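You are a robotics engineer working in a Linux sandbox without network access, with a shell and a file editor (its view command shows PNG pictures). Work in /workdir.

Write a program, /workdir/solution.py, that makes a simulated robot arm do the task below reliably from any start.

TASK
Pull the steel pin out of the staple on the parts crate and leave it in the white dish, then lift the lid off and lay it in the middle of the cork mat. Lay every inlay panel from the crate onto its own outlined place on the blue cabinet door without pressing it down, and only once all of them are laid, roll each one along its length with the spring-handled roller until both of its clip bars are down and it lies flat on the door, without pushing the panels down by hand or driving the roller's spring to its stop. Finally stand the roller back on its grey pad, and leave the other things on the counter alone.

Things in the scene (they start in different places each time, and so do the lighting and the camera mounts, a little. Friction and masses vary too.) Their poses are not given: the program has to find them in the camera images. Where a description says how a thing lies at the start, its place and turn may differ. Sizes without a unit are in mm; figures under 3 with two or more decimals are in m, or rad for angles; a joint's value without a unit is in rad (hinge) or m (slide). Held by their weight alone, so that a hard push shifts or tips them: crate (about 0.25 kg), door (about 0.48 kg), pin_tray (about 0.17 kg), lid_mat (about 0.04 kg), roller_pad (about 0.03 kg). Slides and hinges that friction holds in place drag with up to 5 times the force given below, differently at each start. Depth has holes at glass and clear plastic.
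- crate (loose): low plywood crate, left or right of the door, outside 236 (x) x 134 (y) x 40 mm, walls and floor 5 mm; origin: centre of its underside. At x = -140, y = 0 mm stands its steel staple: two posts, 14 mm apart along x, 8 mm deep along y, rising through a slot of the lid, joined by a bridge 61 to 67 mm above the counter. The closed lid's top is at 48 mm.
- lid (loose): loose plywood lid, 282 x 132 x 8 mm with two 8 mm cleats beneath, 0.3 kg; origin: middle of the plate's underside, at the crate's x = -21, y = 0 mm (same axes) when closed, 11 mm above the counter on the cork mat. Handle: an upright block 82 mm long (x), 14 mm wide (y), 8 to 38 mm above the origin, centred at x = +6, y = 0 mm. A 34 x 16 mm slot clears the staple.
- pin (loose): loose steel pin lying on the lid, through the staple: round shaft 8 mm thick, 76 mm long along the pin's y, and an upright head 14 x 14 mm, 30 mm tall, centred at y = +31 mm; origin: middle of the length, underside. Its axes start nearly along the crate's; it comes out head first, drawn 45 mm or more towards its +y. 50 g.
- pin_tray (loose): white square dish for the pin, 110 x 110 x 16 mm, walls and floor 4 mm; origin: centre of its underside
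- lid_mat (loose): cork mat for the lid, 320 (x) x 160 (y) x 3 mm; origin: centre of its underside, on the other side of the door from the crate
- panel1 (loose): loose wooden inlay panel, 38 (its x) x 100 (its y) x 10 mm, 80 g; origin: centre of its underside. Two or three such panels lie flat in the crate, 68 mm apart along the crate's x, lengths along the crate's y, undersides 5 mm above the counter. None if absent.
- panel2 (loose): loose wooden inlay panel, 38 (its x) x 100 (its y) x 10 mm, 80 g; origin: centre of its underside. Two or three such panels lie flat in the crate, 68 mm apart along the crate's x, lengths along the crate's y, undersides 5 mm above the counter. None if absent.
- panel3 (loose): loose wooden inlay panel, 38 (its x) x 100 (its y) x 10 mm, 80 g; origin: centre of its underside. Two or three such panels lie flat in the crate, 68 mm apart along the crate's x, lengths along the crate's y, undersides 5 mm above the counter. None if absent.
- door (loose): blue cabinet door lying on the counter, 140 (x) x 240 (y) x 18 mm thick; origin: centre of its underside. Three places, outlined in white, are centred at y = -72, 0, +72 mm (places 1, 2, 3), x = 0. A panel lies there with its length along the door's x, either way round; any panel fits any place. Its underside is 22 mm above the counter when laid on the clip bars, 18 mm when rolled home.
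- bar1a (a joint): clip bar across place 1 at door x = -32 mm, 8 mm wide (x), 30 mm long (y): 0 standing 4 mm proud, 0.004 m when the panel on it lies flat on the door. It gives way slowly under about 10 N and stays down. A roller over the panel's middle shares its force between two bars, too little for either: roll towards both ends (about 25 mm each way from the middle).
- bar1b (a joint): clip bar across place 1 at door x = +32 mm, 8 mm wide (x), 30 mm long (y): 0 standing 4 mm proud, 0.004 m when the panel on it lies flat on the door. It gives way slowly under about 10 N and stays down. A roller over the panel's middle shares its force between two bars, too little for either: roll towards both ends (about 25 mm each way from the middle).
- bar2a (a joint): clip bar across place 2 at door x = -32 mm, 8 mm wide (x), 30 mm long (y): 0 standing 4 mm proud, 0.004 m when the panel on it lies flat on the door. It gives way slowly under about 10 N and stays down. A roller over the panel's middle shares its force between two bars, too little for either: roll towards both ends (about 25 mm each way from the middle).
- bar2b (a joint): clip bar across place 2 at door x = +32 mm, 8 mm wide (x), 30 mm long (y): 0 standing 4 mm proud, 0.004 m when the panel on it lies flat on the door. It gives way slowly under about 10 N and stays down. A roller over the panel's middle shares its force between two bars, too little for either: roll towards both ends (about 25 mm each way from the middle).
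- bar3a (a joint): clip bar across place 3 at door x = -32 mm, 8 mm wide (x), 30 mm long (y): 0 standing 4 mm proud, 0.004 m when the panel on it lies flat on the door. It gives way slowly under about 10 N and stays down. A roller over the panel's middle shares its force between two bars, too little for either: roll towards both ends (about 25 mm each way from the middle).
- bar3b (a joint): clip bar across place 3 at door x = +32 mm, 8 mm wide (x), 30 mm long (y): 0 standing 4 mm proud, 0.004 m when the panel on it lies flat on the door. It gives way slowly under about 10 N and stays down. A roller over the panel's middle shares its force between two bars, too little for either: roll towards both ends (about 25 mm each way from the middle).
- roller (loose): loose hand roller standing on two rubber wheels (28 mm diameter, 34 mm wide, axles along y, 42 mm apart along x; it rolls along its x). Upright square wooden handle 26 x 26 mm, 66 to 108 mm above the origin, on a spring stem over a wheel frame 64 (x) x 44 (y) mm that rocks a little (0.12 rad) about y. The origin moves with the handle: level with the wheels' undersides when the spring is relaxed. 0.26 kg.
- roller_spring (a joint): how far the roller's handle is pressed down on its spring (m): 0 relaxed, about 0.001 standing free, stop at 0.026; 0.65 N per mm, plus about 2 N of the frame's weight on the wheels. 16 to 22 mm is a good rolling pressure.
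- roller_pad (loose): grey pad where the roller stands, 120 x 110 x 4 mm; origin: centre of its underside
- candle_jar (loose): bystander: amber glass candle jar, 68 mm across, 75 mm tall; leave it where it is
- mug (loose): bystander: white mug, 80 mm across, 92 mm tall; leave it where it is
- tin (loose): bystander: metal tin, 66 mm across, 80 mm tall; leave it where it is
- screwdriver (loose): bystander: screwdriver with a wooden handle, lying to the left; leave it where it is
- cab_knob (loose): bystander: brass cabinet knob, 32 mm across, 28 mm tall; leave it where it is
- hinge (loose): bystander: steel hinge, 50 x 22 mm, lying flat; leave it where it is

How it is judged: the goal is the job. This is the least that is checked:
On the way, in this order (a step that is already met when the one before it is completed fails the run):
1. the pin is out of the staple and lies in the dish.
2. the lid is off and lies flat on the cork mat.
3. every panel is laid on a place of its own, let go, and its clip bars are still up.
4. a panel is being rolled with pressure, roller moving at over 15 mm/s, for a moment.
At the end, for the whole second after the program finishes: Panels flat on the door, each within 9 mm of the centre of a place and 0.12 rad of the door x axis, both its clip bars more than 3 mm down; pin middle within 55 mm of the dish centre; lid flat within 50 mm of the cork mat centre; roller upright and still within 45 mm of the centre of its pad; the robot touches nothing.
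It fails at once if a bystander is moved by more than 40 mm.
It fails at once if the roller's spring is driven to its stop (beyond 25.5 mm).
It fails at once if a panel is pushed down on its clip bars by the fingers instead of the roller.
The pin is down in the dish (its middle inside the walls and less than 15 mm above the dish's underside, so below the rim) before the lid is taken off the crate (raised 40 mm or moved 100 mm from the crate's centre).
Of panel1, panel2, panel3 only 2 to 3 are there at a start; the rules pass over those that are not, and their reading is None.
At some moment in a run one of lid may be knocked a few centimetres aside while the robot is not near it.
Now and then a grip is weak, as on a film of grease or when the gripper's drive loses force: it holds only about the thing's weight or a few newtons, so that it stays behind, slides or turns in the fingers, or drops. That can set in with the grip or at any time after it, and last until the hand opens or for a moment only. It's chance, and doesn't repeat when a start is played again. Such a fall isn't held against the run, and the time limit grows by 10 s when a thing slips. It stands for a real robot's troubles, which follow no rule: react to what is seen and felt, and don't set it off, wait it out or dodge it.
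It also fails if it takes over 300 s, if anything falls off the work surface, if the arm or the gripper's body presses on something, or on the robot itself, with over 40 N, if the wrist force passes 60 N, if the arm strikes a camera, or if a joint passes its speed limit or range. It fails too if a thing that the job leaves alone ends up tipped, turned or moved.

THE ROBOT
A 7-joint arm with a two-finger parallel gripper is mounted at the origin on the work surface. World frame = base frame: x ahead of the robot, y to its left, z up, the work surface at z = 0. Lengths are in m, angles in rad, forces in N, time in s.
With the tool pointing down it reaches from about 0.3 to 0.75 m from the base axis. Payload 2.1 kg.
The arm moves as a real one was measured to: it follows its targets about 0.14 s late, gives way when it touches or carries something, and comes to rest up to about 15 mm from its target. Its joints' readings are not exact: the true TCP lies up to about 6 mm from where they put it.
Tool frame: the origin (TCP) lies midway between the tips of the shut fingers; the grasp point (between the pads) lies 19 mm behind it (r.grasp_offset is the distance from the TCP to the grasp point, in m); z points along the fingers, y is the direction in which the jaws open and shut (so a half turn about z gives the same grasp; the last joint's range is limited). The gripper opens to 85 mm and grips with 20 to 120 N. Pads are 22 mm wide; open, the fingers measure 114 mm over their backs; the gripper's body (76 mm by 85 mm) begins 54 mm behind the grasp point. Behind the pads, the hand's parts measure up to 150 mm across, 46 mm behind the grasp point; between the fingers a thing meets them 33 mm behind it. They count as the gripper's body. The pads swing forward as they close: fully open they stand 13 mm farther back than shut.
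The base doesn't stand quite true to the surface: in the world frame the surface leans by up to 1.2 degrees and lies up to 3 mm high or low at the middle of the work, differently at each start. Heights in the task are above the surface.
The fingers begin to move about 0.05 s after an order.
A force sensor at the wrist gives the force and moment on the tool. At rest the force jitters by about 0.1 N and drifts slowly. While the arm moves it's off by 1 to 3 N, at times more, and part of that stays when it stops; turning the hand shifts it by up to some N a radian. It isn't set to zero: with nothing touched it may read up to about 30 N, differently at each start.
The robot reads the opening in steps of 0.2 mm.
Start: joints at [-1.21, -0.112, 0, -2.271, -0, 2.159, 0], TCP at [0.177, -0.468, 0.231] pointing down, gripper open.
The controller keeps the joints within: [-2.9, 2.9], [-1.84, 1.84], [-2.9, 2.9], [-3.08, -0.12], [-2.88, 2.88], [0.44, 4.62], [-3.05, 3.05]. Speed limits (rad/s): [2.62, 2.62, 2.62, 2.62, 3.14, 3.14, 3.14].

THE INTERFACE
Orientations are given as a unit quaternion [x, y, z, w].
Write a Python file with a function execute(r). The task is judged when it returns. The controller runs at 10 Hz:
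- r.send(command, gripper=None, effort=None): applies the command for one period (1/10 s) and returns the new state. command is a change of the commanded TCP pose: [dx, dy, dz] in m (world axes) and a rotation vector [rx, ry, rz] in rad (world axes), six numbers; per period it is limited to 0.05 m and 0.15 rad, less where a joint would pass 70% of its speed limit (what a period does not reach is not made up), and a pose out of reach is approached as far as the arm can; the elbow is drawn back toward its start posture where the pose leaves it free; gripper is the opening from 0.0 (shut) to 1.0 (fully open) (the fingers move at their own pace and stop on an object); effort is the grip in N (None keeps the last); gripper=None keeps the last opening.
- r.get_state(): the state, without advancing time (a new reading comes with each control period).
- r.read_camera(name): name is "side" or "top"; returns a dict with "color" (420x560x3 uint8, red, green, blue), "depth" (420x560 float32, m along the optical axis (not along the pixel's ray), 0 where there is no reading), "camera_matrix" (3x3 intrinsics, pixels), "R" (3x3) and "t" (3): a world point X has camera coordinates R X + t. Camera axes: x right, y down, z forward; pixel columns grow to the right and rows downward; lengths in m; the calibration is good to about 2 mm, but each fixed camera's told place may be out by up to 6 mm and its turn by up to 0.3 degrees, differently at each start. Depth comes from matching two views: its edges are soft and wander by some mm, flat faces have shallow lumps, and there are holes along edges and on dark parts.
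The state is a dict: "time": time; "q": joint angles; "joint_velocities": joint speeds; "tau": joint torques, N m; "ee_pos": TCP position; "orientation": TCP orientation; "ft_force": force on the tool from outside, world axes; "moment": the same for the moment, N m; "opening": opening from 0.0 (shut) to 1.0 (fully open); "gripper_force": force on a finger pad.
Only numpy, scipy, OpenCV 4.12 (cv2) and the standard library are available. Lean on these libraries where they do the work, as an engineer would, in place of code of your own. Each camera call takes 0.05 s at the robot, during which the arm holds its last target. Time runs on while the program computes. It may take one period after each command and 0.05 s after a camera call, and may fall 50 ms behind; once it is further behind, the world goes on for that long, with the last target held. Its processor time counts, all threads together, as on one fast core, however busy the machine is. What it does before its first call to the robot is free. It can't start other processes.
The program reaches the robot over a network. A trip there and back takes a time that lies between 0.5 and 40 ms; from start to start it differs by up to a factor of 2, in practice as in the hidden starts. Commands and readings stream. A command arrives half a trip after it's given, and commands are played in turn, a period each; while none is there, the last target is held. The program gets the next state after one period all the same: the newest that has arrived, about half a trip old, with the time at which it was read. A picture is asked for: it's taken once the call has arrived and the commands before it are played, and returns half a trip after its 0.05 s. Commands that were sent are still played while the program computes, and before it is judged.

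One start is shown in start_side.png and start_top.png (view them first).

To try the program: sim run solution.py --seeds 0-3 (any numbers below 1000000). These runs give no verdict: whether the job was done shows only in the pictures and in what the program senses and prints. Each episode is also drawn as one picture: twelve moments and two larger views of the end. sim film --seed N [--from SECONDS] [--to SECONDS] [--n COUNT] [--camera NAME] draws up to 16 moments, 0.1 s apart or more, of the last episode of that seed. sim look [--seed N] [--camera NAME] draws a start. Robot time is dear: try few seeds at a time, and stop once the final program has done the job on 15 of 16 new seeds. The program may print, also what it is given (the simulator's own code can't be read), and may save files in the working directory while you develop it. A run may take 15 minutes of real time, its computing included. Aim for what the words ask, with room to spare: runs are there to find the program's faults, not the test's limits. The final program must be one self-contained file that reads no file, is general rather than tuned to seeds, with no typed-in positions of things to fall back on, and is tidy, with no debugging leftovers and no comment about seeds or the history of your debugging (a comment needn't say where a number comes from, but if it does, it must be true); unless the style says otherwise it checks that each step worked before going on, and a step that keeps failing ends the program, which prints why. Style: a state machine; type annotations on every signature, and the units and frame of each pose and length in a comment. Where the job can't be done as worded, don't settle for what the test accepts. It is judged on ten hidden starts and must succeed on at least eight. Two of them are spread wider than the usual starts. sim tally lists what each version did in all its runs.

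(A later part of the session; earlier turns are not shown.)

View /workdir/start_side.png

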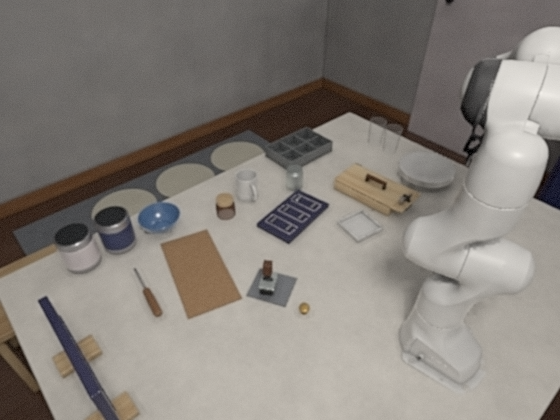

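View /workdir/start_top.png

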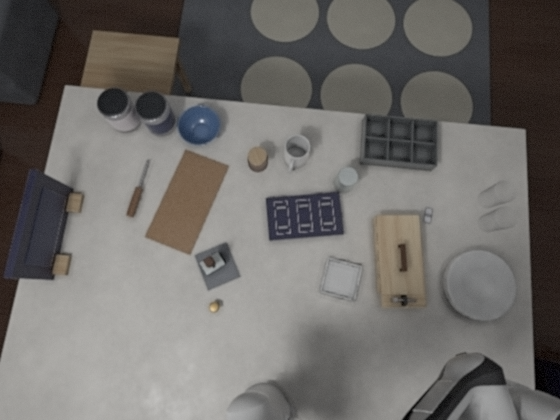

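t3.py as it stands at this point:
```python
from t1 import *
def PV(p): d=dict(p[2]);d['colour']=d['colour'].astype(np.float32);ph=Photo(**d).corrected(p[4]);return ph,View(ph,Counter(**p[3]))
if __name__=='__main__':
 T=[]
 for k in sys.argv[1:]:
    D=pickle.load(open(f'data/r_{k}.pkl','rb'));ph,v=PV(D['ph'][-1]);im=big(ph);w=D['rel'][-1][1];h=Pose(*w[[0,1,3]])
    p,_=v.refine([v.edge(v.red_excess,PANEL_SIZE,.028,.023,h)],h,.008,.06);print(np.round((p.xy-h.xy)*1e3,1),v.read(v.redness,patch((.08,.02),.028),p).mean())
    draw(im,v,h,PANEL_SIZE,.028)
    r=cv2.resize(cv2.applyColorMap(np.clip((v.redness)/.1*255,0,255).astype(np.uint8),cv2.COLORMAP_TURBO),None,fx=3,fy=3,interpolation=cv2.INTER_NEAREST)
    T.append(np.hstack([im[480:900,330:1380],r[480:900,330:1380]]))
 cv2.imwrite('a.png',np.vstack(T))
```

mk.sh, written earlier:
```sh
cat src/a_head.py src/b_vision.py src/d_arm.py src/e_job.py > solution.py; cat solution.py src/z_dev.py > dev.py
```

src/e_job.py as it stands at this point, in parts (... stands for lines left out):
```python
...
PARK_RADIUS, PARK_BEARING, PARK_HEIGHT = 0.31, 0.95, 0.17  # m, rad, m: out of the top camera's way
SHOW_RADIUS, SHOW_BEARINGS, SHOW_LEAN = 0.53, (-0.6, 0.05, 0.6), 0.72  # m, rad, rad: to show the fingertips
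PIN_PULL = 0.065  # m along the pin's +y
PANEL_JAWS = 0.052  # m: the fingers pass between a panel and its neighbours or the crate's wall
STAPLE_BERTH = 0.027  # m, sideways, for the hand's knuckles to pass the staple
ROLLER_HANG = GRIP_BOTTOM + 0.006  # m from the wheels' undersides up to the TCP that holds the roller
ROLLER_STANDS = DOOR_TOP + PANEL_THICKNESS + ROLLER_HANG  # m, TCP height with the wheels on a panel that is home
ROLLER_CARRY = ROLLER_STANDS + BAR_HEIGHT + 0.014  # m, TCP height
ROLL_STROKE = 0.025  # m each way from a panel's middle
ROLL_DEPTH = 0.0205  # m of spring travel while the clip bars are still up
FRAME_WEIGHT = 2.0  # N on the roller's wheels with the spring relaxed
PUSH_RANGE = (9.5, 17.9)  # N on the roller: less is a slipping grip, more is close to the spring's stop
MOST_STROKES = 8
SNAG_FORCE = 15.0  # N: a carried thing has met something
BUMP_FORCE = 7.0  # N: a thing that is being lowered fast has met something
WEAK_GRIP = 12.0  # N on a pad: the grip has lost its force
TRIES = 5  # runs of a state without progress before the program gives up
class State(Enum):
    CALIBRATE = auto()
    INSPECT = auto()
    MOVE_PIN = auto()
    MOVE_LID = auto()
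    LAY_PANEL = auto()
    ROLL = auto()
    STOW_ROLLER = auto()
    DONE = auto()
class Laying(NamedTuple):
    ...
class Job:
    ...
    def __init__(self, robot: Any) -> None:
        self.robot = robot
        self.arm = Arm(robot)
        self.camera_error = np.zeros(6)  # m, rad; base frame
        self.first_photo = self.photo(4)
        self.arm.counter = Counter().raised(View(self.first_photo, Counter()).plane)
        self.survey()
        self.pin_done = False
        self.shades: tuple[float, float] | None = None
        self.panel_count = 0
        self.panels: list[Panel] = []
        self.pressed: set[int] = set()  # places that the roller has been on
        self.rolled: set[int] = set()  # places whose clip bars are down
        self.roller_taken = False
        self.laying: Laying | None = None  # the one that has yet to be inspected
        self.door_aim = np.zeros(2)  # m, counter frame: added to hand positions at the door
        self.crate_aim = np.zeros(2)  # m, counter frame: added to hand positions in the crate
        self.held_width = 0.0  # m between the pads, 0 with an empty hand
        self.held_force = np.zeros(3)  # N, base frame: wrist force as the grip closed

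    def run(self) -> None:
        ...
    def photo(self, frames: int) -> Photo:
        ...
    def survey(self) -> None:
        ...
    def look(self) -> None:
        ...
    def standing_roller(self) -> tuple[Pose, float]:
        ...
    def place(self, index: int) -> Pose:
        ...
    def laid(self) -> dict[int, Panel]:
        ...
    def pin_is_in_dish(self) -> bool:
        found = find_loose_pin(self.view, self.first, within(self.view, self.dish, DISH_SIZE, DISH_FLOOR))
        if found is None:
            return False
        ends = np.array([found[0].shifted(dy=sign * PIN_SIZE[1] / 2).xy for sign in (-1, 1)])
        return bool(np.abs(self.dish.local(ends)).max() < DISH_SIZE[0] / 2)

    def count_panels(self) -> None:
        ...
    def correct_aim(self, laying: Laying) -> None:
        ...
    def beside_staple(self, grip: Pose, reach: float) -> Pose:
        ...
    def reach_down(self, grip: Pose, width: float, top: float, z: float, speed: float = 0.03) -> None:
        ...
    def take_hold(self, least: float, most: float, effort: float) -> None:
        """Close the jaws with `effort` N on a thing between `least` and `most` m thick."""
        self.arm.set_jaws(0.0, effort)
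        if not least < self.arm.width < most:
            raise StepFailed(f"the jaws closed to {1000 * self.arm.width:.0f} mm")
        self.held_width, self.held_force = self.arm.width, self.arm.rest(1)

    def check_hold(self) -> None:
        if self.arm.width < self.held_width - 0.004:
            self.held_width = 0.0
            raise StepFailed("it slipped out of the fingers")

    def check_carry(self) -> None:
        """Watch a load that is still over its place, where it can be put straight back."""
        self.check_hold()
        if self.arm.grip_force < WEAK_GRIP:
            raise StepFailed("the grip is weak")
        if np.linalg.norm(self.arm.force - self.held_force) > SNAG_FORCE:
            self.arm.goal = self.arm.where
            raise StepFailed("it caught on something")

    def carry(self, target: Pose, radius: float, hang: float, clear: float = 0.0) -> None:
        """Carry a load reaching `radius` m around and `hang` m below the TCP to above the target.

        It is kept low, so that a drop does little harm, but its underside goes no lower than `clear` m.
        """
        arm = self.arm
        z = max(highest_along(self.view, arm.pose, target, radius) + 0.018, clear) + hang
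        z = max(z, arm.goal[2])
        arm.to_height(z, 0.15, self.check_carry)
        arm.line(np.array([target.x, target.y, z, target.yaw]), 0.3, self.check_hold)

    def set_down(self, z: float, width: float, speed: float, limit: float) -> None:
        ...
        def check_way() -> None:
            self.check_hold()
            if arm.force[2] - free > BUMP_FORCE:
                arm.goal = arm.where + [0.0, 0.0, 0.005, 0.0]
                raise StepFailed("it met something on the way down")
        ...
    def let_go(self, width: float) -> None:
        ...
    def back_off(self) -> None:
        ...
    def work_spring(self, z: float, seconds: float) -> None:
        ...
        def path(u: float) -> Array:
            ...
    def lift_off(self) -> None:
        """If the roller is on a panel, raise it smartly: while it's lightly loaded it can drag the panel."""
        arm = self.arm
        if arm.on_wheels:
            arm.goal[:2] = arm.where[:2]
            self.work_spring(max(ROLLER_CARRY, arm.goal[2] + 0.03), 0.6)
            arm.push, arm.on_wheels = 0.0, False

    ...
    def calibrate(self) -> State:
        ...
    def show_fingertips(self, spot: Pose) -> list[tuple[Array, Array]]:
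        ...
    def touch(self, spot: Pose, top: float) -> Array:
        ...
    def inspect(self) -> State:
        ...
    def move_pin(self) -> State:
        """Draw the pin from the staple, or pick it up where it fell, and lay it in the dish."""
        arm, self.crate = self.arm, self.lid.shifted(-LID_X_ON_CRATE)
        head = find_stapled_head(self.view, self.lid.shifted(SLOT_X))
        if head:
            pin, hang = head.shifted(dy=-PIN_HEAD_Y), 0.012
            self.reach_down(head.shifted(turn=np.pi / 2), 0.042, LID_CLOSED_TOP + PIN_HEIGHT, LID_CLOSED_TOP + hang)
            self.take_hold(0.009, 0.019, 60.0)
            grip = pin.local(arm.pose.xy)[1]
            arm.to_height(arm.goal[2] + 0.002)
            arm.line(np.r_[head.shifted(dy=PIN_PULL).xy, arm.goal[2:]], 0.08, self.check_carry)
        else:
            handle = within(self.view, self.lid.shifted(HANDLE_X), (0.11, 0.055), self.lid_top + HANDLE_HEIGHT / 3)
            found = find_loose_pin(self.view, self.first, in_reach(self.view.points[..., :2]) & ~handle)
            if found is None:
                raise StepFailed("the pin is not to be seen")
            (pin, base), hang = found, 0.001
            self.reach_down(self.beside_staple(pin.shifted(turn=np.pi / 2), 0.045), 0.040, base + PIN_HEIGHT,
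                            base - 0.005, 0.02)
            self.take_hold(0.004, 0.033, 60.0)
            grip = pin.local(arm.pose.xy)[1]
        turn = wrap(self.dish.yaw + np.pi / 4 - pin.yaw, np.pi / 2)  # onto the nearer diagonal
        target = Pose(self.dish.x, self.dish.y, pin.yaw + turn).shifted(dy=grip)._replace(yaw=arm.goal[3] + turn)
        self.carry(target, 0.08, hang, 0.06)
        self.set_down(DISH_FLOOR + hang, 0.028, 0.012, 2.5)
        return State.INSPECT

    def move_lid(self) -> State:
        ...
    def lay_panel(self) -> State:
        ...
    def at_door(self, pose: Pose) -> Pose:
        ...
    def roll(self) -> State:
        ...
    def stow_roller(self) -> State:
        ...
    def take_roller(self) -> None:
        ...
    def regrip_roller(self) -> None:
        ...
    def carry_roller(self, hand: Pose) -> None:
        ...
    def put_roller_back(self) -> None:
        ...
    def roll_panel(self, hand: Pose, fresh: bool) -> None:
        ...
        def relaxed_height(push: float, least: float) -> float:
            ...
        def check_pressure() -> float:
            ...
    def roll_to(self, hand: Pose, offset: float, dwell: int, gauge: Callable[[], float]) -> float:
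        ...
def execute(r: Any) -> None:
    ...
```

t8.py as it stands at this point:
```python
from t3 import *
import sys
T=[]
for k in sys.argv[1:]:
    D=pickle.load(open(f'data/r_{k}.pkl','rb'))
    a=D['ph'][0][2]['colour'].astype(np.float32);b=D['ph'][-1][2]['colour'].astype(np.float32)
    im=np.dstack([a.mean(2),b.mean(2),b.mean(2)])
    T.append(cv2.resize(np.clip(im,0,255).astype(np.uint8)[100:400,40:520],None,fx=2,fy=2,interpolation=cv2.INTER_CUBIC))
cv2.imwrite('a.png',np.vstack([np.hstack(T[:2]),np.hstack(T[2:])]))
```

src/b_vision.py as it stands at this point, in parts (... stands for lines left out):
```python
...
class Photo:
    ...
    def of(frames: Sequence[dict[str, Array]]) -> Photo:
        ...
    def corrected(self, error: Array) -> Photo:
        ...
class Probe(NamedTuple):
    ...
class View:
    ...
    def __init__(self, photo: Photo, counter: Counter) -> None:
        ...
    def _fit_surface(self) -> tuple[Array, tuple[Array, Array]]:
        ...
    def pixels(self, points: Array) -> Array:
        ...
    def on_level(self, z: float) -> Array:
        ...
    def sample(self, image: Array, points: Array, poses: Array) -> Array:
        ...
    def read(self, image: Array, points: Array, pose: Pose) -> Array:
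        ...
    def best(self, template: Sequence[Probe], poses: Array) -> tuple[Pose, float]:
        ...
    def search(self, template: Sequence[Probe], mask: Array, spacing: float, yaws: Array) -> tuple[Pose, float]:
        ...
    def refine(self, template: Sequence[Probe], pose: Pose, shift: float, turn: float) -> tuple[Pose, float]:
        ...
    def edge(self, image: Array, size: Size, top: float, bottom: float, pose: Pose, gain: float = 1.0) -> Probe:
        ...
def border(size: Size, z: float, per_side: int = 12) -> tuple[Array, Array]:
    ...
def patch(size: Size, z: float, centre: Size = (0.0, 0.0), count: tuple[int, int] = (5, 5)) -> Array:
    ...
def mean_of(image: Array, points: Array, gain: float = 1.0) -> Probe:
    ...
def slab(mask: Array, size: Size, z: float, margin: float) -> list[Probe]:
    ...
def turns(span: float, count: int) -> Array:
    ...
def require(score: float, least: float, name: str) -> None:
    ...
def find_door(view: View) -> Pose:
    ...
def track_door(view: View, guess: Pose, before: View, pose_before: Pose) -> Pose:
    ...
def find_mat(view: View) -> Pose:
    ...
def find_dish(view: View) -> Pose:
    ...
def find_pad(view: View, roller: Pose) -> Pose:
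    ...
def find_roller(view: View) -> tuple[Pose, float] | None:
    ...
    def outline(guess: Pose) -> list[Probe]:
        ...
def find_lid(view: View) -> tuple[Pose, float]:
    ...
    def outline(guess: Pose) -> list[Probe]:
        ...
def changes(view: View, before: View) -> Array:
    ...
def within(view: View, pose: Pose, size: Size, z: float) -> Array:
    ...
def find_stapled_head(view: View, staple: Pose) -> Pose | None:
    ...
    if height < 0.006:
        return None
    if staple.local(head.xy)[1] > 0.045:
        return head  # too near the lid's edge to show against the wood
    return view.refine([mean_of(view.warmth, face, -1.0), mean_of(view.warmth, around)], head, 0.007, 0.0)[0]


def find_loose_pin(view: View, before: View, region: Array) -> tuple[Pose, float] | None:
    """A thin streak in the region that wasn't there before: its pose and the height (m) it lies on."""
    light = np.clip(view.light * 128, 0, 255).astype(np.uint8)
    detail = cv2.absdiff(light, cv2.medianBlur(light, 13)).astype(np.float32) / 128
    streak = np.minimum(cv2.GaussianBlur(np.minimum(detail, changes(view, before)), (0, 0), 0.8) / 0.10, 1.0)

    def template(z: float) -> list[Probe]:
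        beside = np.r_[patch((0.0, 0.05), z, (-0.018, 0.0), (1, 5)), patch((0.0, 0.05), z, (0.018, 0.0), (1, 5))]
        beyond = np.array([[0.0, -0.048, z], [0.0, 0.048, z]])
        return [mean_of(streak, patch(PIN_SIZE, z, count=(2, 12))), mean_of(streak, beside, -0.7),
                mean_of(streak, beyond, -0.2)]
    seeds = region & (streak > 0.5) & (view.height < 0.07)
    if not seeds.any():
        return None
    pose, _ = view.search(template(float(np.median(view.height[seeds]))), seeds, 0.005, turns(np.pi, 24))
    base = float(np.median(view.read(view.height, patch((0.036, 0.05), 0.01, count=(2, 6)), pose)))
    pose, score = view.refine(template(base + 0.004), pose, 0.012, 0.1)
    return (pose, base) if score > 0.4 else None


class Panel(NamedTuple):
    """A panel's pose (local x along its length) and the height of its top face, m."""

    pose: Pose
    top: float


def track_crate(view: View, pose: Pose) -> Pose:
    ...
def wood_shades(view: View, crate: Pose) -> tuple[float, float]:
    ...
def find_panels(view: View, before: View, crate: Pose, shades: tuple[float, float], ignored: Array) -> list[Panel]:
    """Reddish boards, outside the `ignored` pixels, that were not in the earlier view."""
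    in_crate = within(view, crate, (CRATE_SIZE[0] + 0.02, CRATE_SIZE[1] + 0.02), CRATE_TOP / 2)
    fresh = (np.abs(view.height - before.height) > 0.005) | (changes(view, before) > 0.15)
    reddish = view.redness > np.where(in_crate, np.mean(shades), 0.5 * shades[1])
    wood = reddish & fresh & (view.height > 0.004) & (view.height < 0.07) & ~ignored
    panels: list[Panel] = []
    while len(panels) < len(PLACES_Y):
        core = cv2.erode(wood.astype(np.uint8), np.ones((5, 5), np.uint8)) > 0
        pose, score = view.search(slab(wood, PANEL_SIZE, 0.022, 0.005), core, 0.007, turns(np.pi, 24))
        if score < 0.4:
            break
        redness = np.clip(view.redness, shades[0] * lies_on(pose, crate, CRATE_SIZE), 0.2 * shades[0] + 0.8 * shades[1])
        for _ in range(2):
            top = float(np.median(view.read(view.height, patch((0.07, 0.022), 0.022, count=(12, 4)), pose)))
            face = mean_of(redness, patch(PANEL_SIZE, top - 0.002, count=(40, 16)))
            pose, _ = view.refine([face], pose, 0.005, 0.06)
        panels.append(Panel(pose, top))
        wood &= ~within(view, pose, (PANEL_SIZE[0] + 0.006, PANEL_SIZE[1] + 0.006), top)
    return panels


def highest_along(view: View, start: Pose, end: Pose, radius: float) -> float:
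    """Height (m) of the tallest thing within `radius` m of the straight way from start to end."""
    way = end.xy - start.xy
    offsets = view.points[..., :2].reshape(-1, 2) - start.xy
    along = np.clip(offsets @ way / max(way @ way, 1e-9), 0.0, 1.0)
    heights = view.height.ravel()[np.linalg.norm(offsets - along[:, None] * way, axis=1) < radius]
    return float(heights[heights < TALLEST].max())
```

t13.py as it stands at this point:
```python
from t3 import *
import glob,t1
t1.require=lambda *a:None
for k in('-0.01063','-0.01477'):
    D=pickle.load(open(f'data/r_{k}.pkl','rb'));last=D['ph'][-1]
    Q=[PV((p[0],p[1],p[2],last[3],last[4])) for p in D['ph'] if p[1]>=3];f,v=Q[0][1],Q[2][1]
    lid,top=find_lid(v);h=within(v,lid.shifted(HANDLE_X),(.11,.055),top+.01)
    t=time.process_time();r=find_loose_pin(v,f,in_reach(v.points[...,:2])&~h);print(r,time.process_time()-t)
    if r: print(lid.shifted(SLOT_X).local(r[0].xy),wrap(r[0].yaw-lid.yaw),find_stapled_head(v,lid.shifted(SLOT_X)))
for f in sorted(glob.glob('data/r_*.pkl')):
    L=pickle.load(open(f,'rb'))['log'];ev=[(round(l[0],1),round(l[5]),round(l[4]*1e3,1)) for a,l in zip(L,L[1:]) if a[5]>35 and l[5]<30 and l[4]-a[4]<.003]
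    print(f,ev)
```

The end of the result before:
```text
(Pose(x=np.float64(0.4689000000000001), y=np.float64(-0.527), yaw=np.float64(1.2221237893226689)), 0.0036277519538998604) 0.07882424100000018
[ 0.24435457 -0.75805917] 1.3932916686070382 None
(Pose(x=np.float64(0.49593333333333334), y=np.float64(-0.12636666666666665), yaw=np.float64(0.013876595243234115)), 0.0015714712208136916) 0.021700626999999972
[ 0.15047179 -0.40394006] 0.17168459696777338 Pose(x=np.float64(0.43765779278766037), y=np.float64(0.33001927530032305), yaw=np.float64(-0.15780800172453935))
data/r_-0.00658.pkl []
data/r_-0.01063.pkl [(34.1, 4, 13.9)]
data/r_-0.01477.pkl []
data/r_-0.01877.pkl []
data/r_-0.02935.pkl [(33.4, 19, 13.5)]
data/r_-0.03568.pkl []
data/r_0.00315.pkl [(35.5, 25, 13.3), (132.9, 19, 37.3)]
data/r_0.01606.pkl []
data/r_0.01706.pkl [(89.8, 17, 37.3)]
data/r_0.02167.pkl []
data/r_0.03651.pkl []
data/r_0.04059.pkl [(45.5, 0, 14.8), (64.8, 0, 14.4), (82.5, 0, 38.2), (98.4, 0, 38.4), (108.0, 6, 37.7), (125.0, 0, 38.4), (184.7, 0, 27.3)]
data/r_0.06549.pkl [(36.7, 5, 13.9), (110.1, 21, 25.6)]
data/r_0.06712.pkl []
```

```bash
cd /workdir && python3 - <<'E'
s=open('src/e_job.py').read()
def rep(a,b):
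    global s
    assert s.count(a)==1,(s.count(a),a)
    s=s.replace(a,b)
rep('''        """Watch a load that is still over its place, where it can be put straight back."""
        self.check_hold()
        if self.arm.grip_force < WEAK_GRIP:
            raise StepFailed("the grip is weak")
''','''        self.check_hold()
''')
rep('''            raise StepFailed("it slipped out of the fingers")
''','''            raise StepFailed("it slipped out of the fingers")

    def check_grip(self) -> None:
        """A weak grip is given up while the load can still be put straight back down."""
        self.check_hold()
        if self.arm.grip_force < WEAK_GRIP and self.arm.pose.distance(self.lifted_at) < 0.01:
            raise StepFailed("the grip is weak")
''')
rep('''    def check_carry(self) -> None:
        self.check_hold()''','''    def check_carry(self) -> None:
        self.check_grip()''')
rep("self.held_width, self.held_force = self.arm.width, self.arm.rest(1)","self.held_width, self.held_force, self.lifted_at = self.arm.width, self.arm.rest(1), self.arm.pose")
rep('''            arm.push, arm.on_wheels = 0.0, False
''','''            arm.push, arm.on_wheels, self.lifted_at = 0.0, False, arm.pose
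''')
rep('''wrist force as the grip closed
''','''wrist force as the grip closed
        self.lifted_at = self.arm.pose  # the hand's, where the load last left its support
''')
open('src/e_job.py','w').write(s)
E
cat > t14.py <<'E'
from t3 import *
import glob,t1
T=[]
for k in('-0.01063','-0.01477'):
    D=pickle.load(open(f'data/r_{k}.pkl','rb'));last=D['ph'][-1]
    Q=[PV((p[0],p[1],p[2],last[3],last[4])) for p in D['ph'] if p[1]>=3];before,view=Q[0][1],Q[2][1]
    light = np.clip(view.light * 128, 0, 255).astype(np.uint8)
    detail = cv2.absdiff(light, cv2.medianBlur(light, 13)).astype(np.float32) / 128
    streak = np.minimum(cv2.GaussianBlur(np.minimum(detail, changes(view, before)), (0, 0), 0.8) / 0.10, 1.0)
    T.append(np.hstack([cv2.resize((np.clip(x,0,1)*255).astype(np.uint8)[130:400,60:500],None,fx=2,fy=2) for x in(streak,changes(view,before)/.4)]))
cv2.imwrite('a.png',np.vstack(T))
E
python3 t14.py
```

View /workdir/a.png

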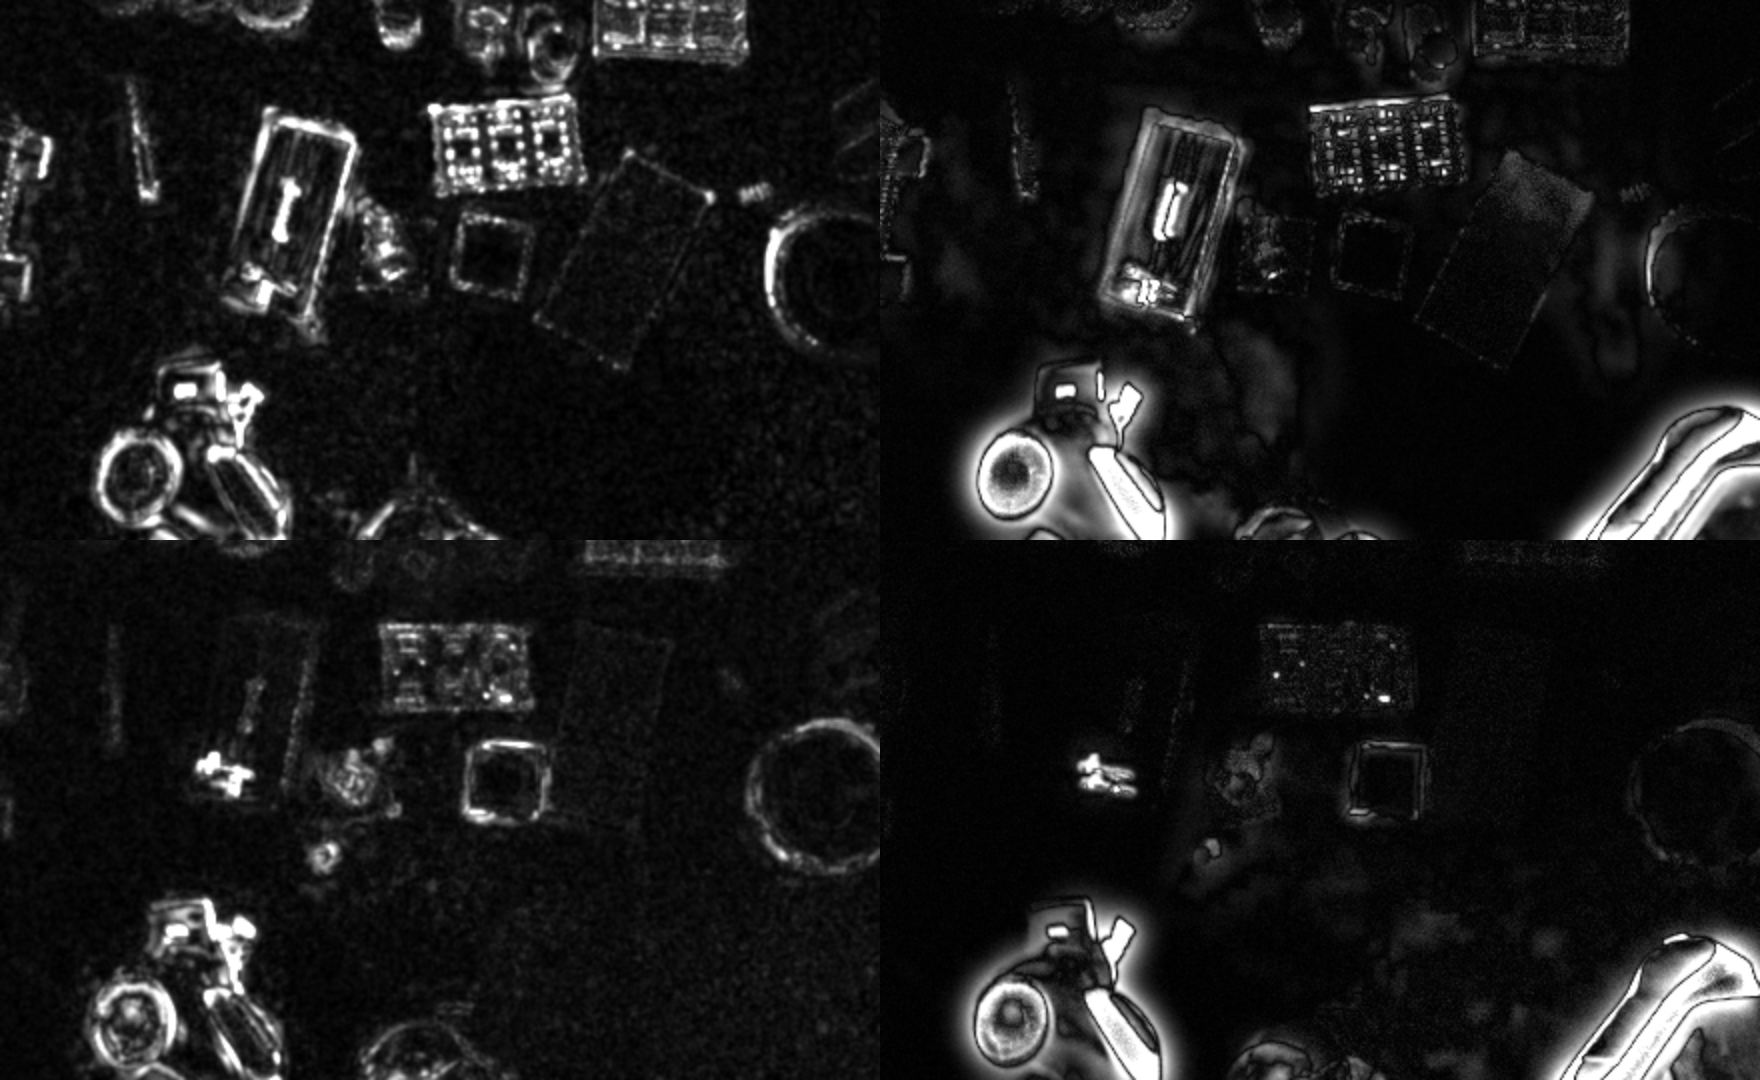

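```bash
cd /workdir && python3 - <<'E'
s=open('src/b_vision.py').read()
a=s.index('def find_loose_pin');b=s.index('class Panel(')
s=s[:a]+'''def find_loose_pin(view: View, earlier: Sequence[View], region: Array) -> tuple[Pose, float] | None:
    """A thin streak in the region that is in none of the earlier views: its pose and the height (m) it lies on."""
    light = np.clip(view.light * 128, 0, 255).astype(np.uint8)
    detail = cv2.absdiff(light, cv2.medianBlur(light, 13)).astype(np.float32) / 128
    detail += 2 * cv2.morphologyEx(np.maximum(view.warmth, 0), cv2.MORPH_BLACKHAT, np.ones((9, 9), np.uint8))
    new = np.min([detail] + [changes(view, before) for before in earlier], axis=0)
    streak = np.minimum(cv2.GaussianBlur(new, (0, 0), 0.8) / 0.10, 1.0) * region

    def template(z: float) -> list[Probe]:
        beside = np.r_[patch((0.0, 0.05), z, (-0.018, 0.0), (1, 5)), patch((0.0, 0.05), z, (0.018, 0.0), (1, 5))]
        beyond = np.array([[0.0, -0.048, z], [0.0, 0.048, z]])
        return [mean_of(streak, patch(PIN_SIZE, z, count=(2, 12))), mean_of(streak, beside, -0.7),
                mean_of(streak, beyond, -0.2)]
    pose, score = max((view.search(template(z), (streak > 0.5) & (np.abs(view.height - z) < 0.014), 0.005,
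                                   turns(np.pi, 24)) for z in (0.004, 0.028, 0.052)), key=lambda fit: fit[1])
    if score < 0.4:
        return None
    base = float(np.median(view.read(view.height, patch((0.036, 0.05), 0.01, count=(2, 6)), pose)))
    return view.refine(template(base + 0.004), pose, 0.008, 0.1)[0], base


'''+s[b:]
open('src/b_vision.py','w').write(s)
E
cat > t13.py <<'E'
from t3 import *
import glob,t1
t1.require=lambda *a:None
src=open('src/b_vision.py').read();a=src.index('def find_loose_pin');exec(src[a:src.index('class Panel(')].replace("    if score < 0.4:","    print(f'{score:.2f}',end=' ')\n    if score < 0.4:"))
for f in sorted(glob.glob('data/r_*.pkl')):
    D=pickle.load(open(f,'rb'));last=D['ph'][-1]
    Q=[PV((p[0],p[1],p[2],last[3],last[4]))[1] for p in [p for p in D['ph'] if p[1]>=3][:4]]
    dish=find_dish(Q[0]);print(f,'dish: empty vs first only',end=' ')
    find_loose_pin(Q[1],Q[:1],within(Q[1],dish,(.098,.098),.008))
    for v in Q[2:]:
        r=find_loose_pin(v,Q[:2],within(v,dish,(.098,.098),.008));print(r and np.round(dish.local(r[0].xy)*1e3),end=' | ')
    v=Q[2];lid,top=find_lid(v);h=within(v,lid.shifted(HANDLE_X),(.11,.055),top+.01)
    r=find_loose_pin(v,Q[:2],within(v,lid.shifted(SLOT_X),(.3,.3),top)&~h)
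    print(r and (np.round(lid.shifted(SLOT_X).local(r[0].xy)*1e3),round(wrap(r[0].yaw-lid.yaw),2),round(r[1],3)))
E
python3 t13.py
```

```text
data/r_-0.00658.pkl dish: empty vs first only 0.28 0.75 [-6.  2.] | 0.75 [-5.  1.] | 0.34 None
data/r_-0.01063.pkl dish: empty vs first only 0.09 -inf None | 0.56 [-10.   8.] | 0.65 (array([18., -3.]), np.float64(-0.13), 0.049)
data/r_-0.01477.pkl dish: empty vs first only 0.29 -inf None | 0.86 [10.  4.] | 0.65 (array([26., 15.]), np.float64(-0.21), 0.049)
data/r_-0.01877.pkl dish: empty vs first only 0.60 0.78 [13. 13.] | 0.79 [12. 13.] | 0.80 (array([ 49., -70.]), np.float64(1.41), 0.023)
data/r_-0.02935.pkl dish: empty vs first only 0.12 0.88 [7. 5.] | 0.85 [6. 5.] | 0.48 (array([-15., -15.]), np.float64(-0.73), 0.044)
data/r_-0.03568.pkl dish: empty vs first only -inf 0.85 [-2. -2.] | 0.86 [-2. -4.] | 0.56 (array([-9.,  9.]), np.float64(0.88), 0.043)
data/r_0.00315.pkl dish: empty vs first only 0.26 0.86 [ 1. -0.] | 0.87 [-3. -5.] | 0.49 (array([-15.,  12.]), np.float64(0.74), 0.038)
data/r_0.01606.pkl dish: empty vs first only -inf 0.89 [-2. -1.] | 0.90 [-1. -1.] | 0.63 (array([-14.,  15.]), np.float64(0.85), 0.046)
data/r_0.01706.pkl dish: empty vs first only -inf 0.87 [ 3. -3.] | 0.87 [ 3. -3.] | 0.64 (array([-125., -149.]), np.float64(1.22), 0.127)
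data/r_0.02167.pkl dish: empty vs first only -inf 0.77 [ 1. -7.] | 0.77 [ 1. -7.] | 0.45 (array([ 5., 11.]), np.float64(-0.42), 0.045)
data/r_0.03651.pkl dish: empty vs first only -inf 0.85 [ 0. -6.] | 0.85 [ 0. -7.] | 0.48 (array([-0.,  8.]), np.float64(-0.07), 0.046)
data/r_0.04059.pkl dish: empty vs first only 0.29 0.86 [-4. -1.] | 0.85 [-4. -1.] | 0.72 (array([35., 66.]), np.float64(-1.35), 0.007)
data/r_0.06549.pkl dish: empty vs first only -inf 0.78 [ 0. -4.] | 0.80 [ 0. -4.] | 0.48 (array([ -2., -14.]), np.float64(-0.13), 0.048)
data/r_0.06712.pkl dish: empty vs first only -inf 0.84 [-0. -7.] | 0.83 [-0. -6.] | 0.45 (array([-4., -7.]), np.float64(-0.49), 0.048)
```

```bash
cd /workdir && python3 - <<'E'
def rep(a,b):
    global s
    assert s.count(a)==1,(s.count(a),a)
    s=s.replace(a,b)
s=open('src/b_vision.py').read()
rep('''    if score < 0.4:
        return None
    base = float(np.median(view.read(view.height, patch((0.036, 0.05), 0.01, count=(2, 6)), pose)))
''','''    base = float(np.median(view.read(view.height, patch((0.036, 0.05), 0.03, count=(2, 6)), pose)))
    if score < 0.52 or base > LID_CLOSED_TOP + 0.012:
        return None
''')
a=s.index('def highest_along')
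s=s[:a]+'''def along_way(view: View, start: Pose, end: Pose, radius: float) -> Array:
    """Mask of the pixels within `radius` m of the straight way from start to end, the arm's aside."""
    way = end.xy - start.xy
    offsets = view.points[..., :2] - start.xy
    along = np.clip(offsets @ way / max(way @ way, 1e-9), 0.0, 1.0)
    return (np.linalg.norm(offsets - along[..., None] * way, axis=-1) < radius) & (view.height < TALLEST)


'''
open('src/b_vision.py','w').write(s)
s=open('src/e_job.py').read()
rep("z = max(highest_along(self.view, arm.pose, target, radius) + 0.018, clear) + hang\n        z = max(z, arm.goal[2])",
    "highest = self.view.height[along_way(self.view, arm.pose, target, radius)].max()\n        z = max(max(highest + 0.018, clear) + hang, arm.goal[2])")
rep('''        found = find_loose_pin(self.view, self.first, within(self.view, self.dish, DISH_SIZE, DISH_FLOOR))
        if found is None:
''','''        floor = within(self.view, self.dish, (DISH_SIZE[0] - 0.012, DISH_SIZE[1] - 0.012), DISH_TOP / 2)
        found = self.pinned_views and find_loose_pin(self.view, self.pinned_views, floor)
        if not found:
''')
rep('''        self.pin_done = False
''','''        self.pinned_views: list[View] = []  # taken before the pin was first reached for
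        self.pin_done = False
''')
rep('''        head = find_stapled_head(self.view, self.lid.shifted(SLOT_X))
''','''        self.pinned_views = self.pinned_views or [self.first, self.view]
        staple = self.lid.shifted(SLOT_X)
        head = find_stapled_head(self.view, staple)
''')
rep('''            found = find_loose_pin(self.view, self.first, in_reach(self.view.points[..., :2]) & ~handle)
''','''            way = along_way(self.view, staple.shifted(dy=PIN_PULL), self.dish, 0.13)
            found = find_loose_pin(self.view, self.pinned_views, way & ~handle)
''')
rep("self.take_hold(0.004, 0.033, 60.0)","self.take_hold(0.004, 0.019, 60.0)")
open('src/e_job.py','w').write(s)
E
sh mk.sh
sed "s/^DROPS={}/DROPS={'move_pin':(38,.012),'roll':(110,.003)}/" dev.py > devA.py
sed "s/^DROPS={}/DROPS={'move_pin':(12,.012),'move_lid':(2,.003),'roll':(27,.003)}/" dev.py > devB.py
sim run devA.py --seeds 14-15 > A.txt 2>&1; sim run devB.py --seeds 16-17 > B.txt 2>&1; cat A.txt B.txt
```

```text
seed 14: ran (219.01 s, 0.52 s of it while the program computed)
  peaks (forces smoothed over 0.04 s; joint_speed as a share of its limit): {'wrist_N': 13.6, 'joint_speed': 0.43}
  printed:
    cal [[0.45, -0.38], [0.47, -0.02], [0.43, 0.22]] [[0.02, -0.05], [0.22, 0.12], [-0.21, -0.12]]
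     28.7 s  next: MOVE_PIN
       DROP move_pin [ 0.423 -0.095  0.07  -0.928]
     42.3 s  MOVE_PIN failed: it slipped out of the fingers
     45.7 s  next: MOVE_LID
          set_down dz 2.3      lid-hand [-1.8 -3.2] y 0.37      panels 3 []
     63.6 s  next: LAY_PANEL
          set_down dz 1.2      seen-hand [-0.1 -0.9] -0.015      panels 3 [([2.2, -2.0], (-0.015), 31.0)]
     80.8 s  next: LAY_PANEL
          set_down dz 0.8      seen-hand [1.3 0.5] -0.026      panels 3 [([2.4, -0.5], (-0.029), 31.0), ([2.5, -1.8], (-0.003), 30.9)]
     97.8 s  next: LAY_PANEL
          set_down dz 0.6      seen-hand [-2.5 -0.1] -0.022      panels 3 [([1.9, -0.8], (-0.028), 31.9), ([-2.8, -2.3], (-0.022), 31.4), ([2.6, -2.2], (-0.002), 31.1)]
    115.7 s  next: ROLL
    
          start 102.9 (103.3) [24 sink 3.0 F 13.8-16.8 3.0s]    DROP roll [ 0.628 -0.025  0.069  1.728]
          set_down dz 2.1140.7 s  ROLL failed: the roller's handle slid in the fingers
          panels 3 [([-3.1, -2.3], (-0.018), 30.4), ([2.0, -0.8], (-0.029), 31.1), ([2.2, -2.2], (-0.006), 32.1)]
    143.6 s  next: ROLL
    
          start 102.3 (102.7) [24 sink 2.4 F 13.8-16.4 2.8s] [24 sink 2.1 F 13.7-15.2 3.8s] [24 sink 2.3 F 13.0-14.3 3.2s] [24 sink 2.2 F 13.4-14.4 3.2s] 
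          start 103.5 (104.4) [24 sink 2.6 F 13.4-16.0 2.8s] [24 sink 3.3 F 13.1-14.8 3.7s] [24 sink 3.7 F 12.3-13.4 3.2s] [24 sink 3.3 F 12.4-13.3 3.2s] 
          start 103.8 (104.2) [24 sink 2.8 F 13.7-16.0 2.8s] [24 sink 3.8 F 13.2-14.8 3.7s] [24 sink 4.2 F 12.3-13.7 3.2s] [24 sink 4.0 F 12.5-13.7 3.2s]       set_down dz 0.3      panels 3 [([-1.9, -2.5], (-0.017), 27.6), ([2.8, -1.6], (-0.029), 27.6), ([3.1, -3.0], (0.002), 27.5)]
    217.4 s  next: DONE
    cam [ 4.1 -3.4  5.7 -1.1 -1.8 -0.8] depth plane 5.1 lid 3
    roller-hand [-1. -1.] yaw -1.41 0.004
    key -0.00548
seed 15: stopped at 0.27 s: the program stopped with an error, or used up its computing time (0.27 s)
  peaks (forces smoothed over 0.04 s; joint_speed as a share of its limit): {'wrist_N': 0.03, 'joint_speed': 0.0}
  printed:
    Traceback (most recent call last):
      File "/workdir/devA.py", line 1337, in execute
        j=D.pop('job');print('cam',np.round(j.camera_error*1e3,1),'depth plane',np.round(j.view.plane@[.5,0,1]*1e3,1),'lid',round(j.lid.distance(j.mat)*1e3))
                                                                                                                                  ^^^^^
    AttributeError: 'Job' object has no attribute 'lid'. Did you mean: 'laid'?
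    Giving up before the first move: the door is not to be seen (match -inf).
seed 14 drawn, picture: /workdir/pics/film_42_14.png
2 run
seed 16: ran (274.23 s, 1.17 s of it while the program computed)
  peaks (forces smoothed over 0.04 s; joint_speed as a share of its limit): {'wrist_N': 17.61, 'joint_speed': 0.42}
  printed:
    cal [[0.44, -0.3], [0.51, -0.01], [0.45, 0.24]] [[-0.03, -0.29], [0.31, 0.12], [-0.3, 0.12]]
     29.7 s  next: MOVE_PIN
       DROP move_pin [ 0.431 -0.141  0.062 -1.624]
     38.4 s  MOVE_PIN failed: it slipped out of the fingers
     41.7 s  next: MOVE_LID
     47.6 s  MOVE_LID failed: the grip is weak
       DROP move_lid [ 0.546 -0.242  0.061 -0.059]
     51.5 s  next: MOVE_LID
          set_down dz 2.6      lid-hand [-0.3 -3.3] y 0.4      panels 3 []
     68.8 s  next: LAY_PANEL
          set_down dz 1.1      seen-hand [0.7 0.1] 0.009      panels 3 [([1.6, -0.7], (0.009), 29.1)]
     87.1 s  next: LAY_PANEL
          set_down dz 1.4      seen-hand [-0.5  0.3] 0.005      panels 3 [([0.7, -1.3], (0.004), 31.5), ([1.2, -0.8], (0.011), 29.9)]
    105.3 s  next: LAY_PANEL
          set_down dz 1.6      seen-hand [ 1.  -0.1] -0.01      panels 3 [([1.3, -1.3], (-0.013), 30.3), ([0.9, -1.3], (0.004), 31.2), ([1.3, -0.8], (0.011), 29.6)]
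    123.9 s  next: ROLL
       DROP roll [0.659 0.037 0.118 1.676]
    
          start 115.5 (116.0) [24 sink 2.8 F 13.7-16.2 3.0s] [25 sink 3.6 F 13.0-14.5 3.8s] [24 sink 3.9 F 12.2-13.8 3.2s] [24 sink 3.8 F 11.8-13.1 3.2s] 
          start 107.5 (108.5) [25 sink 0.1 F 14.3-16.1 3.3s] [25 sink 0.1 F 13.7-15.9 4.2s]       set_down dz 13.7167.8 s  ROLL failed: the roller does not roll
          panels 3 [([-1.9, 21.3], (-0.008), 31.4)]
    170.4 s  next: LAY_PANEL
          set_down dz 5.8      seen-hand [ 2.2 -5.6] 0.002      panels 3 [([3.4, -19.4], (0.002), 29.5), ([-1.5, 7.0], (-0.01), 30.4)]
    183.4 s  next: LAY_PANEL
          set_down dz 5.6      seen-hand [ -0.3 -11.7] -0.087      panels 3 [([-0.1, -6.9], (-0.085), 31.2), ([-1.7, 6.7], (-0.002), 30.7)]
    197.5 s  next: LAY_PANEL
    204.9 s  LAY_PANEL failed: the jaws closed to 0 mm
          panels 3 [([-8.2, -0.9], (0.201), 30.7), ([-1.1, -6.0], (-0.132), 31.1)]
    209.1 s  next: LAY_PANEL
          set_down dz 6.6      seen-hand [ 0.9 -0. ] 0.025      panels 3 [([-8.2, -0.2], (0.194), 30.7), ([2.4, 4.5], (0.021), 34.0)]
    223.4 s  next: LAY_PANEL
    229.0 s  LAY_PANEL failed: the fingers met something 13 mm early
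          panels 3 [([2.6, -2.2], (-0.145), 32.0), ([-8.1, 0.2], (0.187), 31.3)]
    232.4 s  next: LAY_PANEL
          set_down dz 1.6      seen-hand [1.3 1.4] 0.016      panels 3 [([3.7, 3.4], (0.015), 30.3), ([-7.6, 0.9], (0.175), 30.8)]
    246.7 s  next: LAY_PANEL
    252.6 s  LAY_PANEL failed: the fingers met something 9 mm early
          panels 3 [([5.0, 3.4], (0.013), 31.2), ([-5.4, 2.9], (0.196), 30.9)]
    256.0 s  next: LAY_PANEL
          set_down dz 9.0269.2 s  INSPECT failed: only 2 panels are to be seen
    270.2 s  INSPECT failed: only 2 panels are to be seen
    270.8 s  INSPECT failed: only 2 panels are to be seen
    271.3 s  INSPECT failed: only 2 panels are to be seen
    271.9 s  INSPECT failed: only 2 panels are to be seen
    272.4 s  INSPECT failed: only 2 panels are to be seen
    Giving up: INSPECT keeps failing: only 2 panels are to be seen.
    cam [ 4.8  2.9  4.5  1.4 -2.   3.9] depth plane 4.8 lid 3
    roller-hand [-227.8  -41.5] yaw 0.11 -1.503
    key -0.03817
seed 17: ran (293.45 s, 0.59 s of it while the program computed)
  peaks (forces smoothed over 0.04 s; joint_speed as a share of its limit): {'wrist_N': 16.23, 'joint_speed': 0.48}
  printed:
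    cal [[0.46, -0.36], [0.5, 0.02], [0.45, 0.32]] [[0.05, -0.13], [0.17, 0.0], [-0.18, 0.05]]
     29.1 s  next: MOVE_PIN
       DROP move_pin [0.408 0.38  0.062 1.525]
     36.0 s  MOVE_PIN failed: it slipped out of the fingers
     39.5 s  next: MOVE_PIN
          set_down dz -0.6 56.7 s  next: MOVE_LID
     64.4 s  MOVE_LID failed: the grip is weak
       DROP move_lid [ 0.523  0.281  0.059 -0.054]
     68.3 s  next: MOVE_LID
          set_down dz -0.0      lid-hand [-1.4 -4.5] y -0.27      panels 2 []
     85.2 s  next: LAY_PANEL
          set_down dz 1.2      seen-hand [ 3.5 -2.5] -0.004      panels 2 [([5.4, -2.2], (-0.001), 30.4)]
    102.4 s  next: LAY_PANEL
          set_down dz 1.0      seen-hand [ 0.4 -0.9] 0.009      panels 2 [([1.5, 1.1], (0.007), 30.7)]
    117.0 s  next: LAY_PANEL
          set_down dz 1.4      seen-hand [ 1.8 -1.6] 0.01      panels 2 [([1.7, 1.2], (0.005), 30.2), ([2.0, -0.0], (0.016), 27.4)]
    135.5 s  next: ROLL
       DROP roll [ 0.656 -0.061  0.115 -1.5  ]
    
          start 113.2 (113.9) [25 sink 2.2 F 13.5-16.5 2.8s] [24 sink 3.6 F 13.0-15.2 3.7s] [24 sink 3.3 F 12.3-13.6 3.2s] [24 sink 3.8 F 12.1-13.6 3.2s] 
          start 104.5 (105.3) [25 sink -0.4 F 15.1-16.7 3.1s]       set_down dz 12.5175.1 s  ROLL failed: the roller does not roll
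          panels 2 [([23.5, 4.4], (0.01), 27.2)]
    179.2 s  next: LAY_PANEL
          set_down dz -0.7      seen-hand [ 0.1 -1.2] -0.004      panels 2 [([1.5, -0.8], (-0.023), 31.9), ([23.2, 3.8], (-0.008), 27.6)]
    194.4 s  next: LAY_PANEL
          set_down dz 1.2      seen-hand [ 0.6 -1. ] 0.016      panels 2 [([1.5, -0.7], (-0.027), 31.3), ([0.7, 0.7], (0.012), 27.1)]
    209.6 s  next: ROLL
    
          start 102.6 (103.8) [24 sink 2.5 F 13.4-16.1 3.0s] [24 sink 0.2 F 13.0-14.6 3.8s] [24 sink 2.5 F 13.2-15.4 3.2s] [24 sink 0.2 F 12.4-14.4 3.2s] [24 sink 2.1 F 13.2-14.9 3.2s] [24 sink 0.1 F 12.6-14.5 3.2s] [24 sink 2.0 F 13.3-14.9 3.2s] [24 sink 0.3 F 12.8-14.6 3.2s]       set_down dz 0.2254.8 s  ROLL failed: the clip bars stay up: sunk 0.3 mm
          panels 2 [([1.5, -0.0], (-0.047), 30.4), ([0.8, 0.9], (0.011), 26.9)]
    257.7 s  next: ROLL
    
          start 99.4 (102.0) [24 sink 1.1 F 13.4-15.3 3.0s] [24 sink -0.9 F 13.0-14.7 3.8s] [24 sink 0.8 F 13.2-15.4 3.2s] [24 sink -0.9 F 12.7-14.3 3.2s]       set_down dz -2.0      panels 2 [([1.0, 0.3], (-0.031), 30.5), ([0.6, 0.9], (0.011), 26.9)]
    291.8 s  next: DONE
    cam [ 6.5 -4.3  7.4 -1.5 -2.8  1.8] depth plane 7.3 lid 3
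    roller-hand [-3.1 -0.2] yaw 1.6 0.004
    key 0.02319
seed 16 drawn, picture: /workdir/pics/film_44_16.png
seed 17 drawn, picture: /workdir/pics/film_44_17.png
2 run
```

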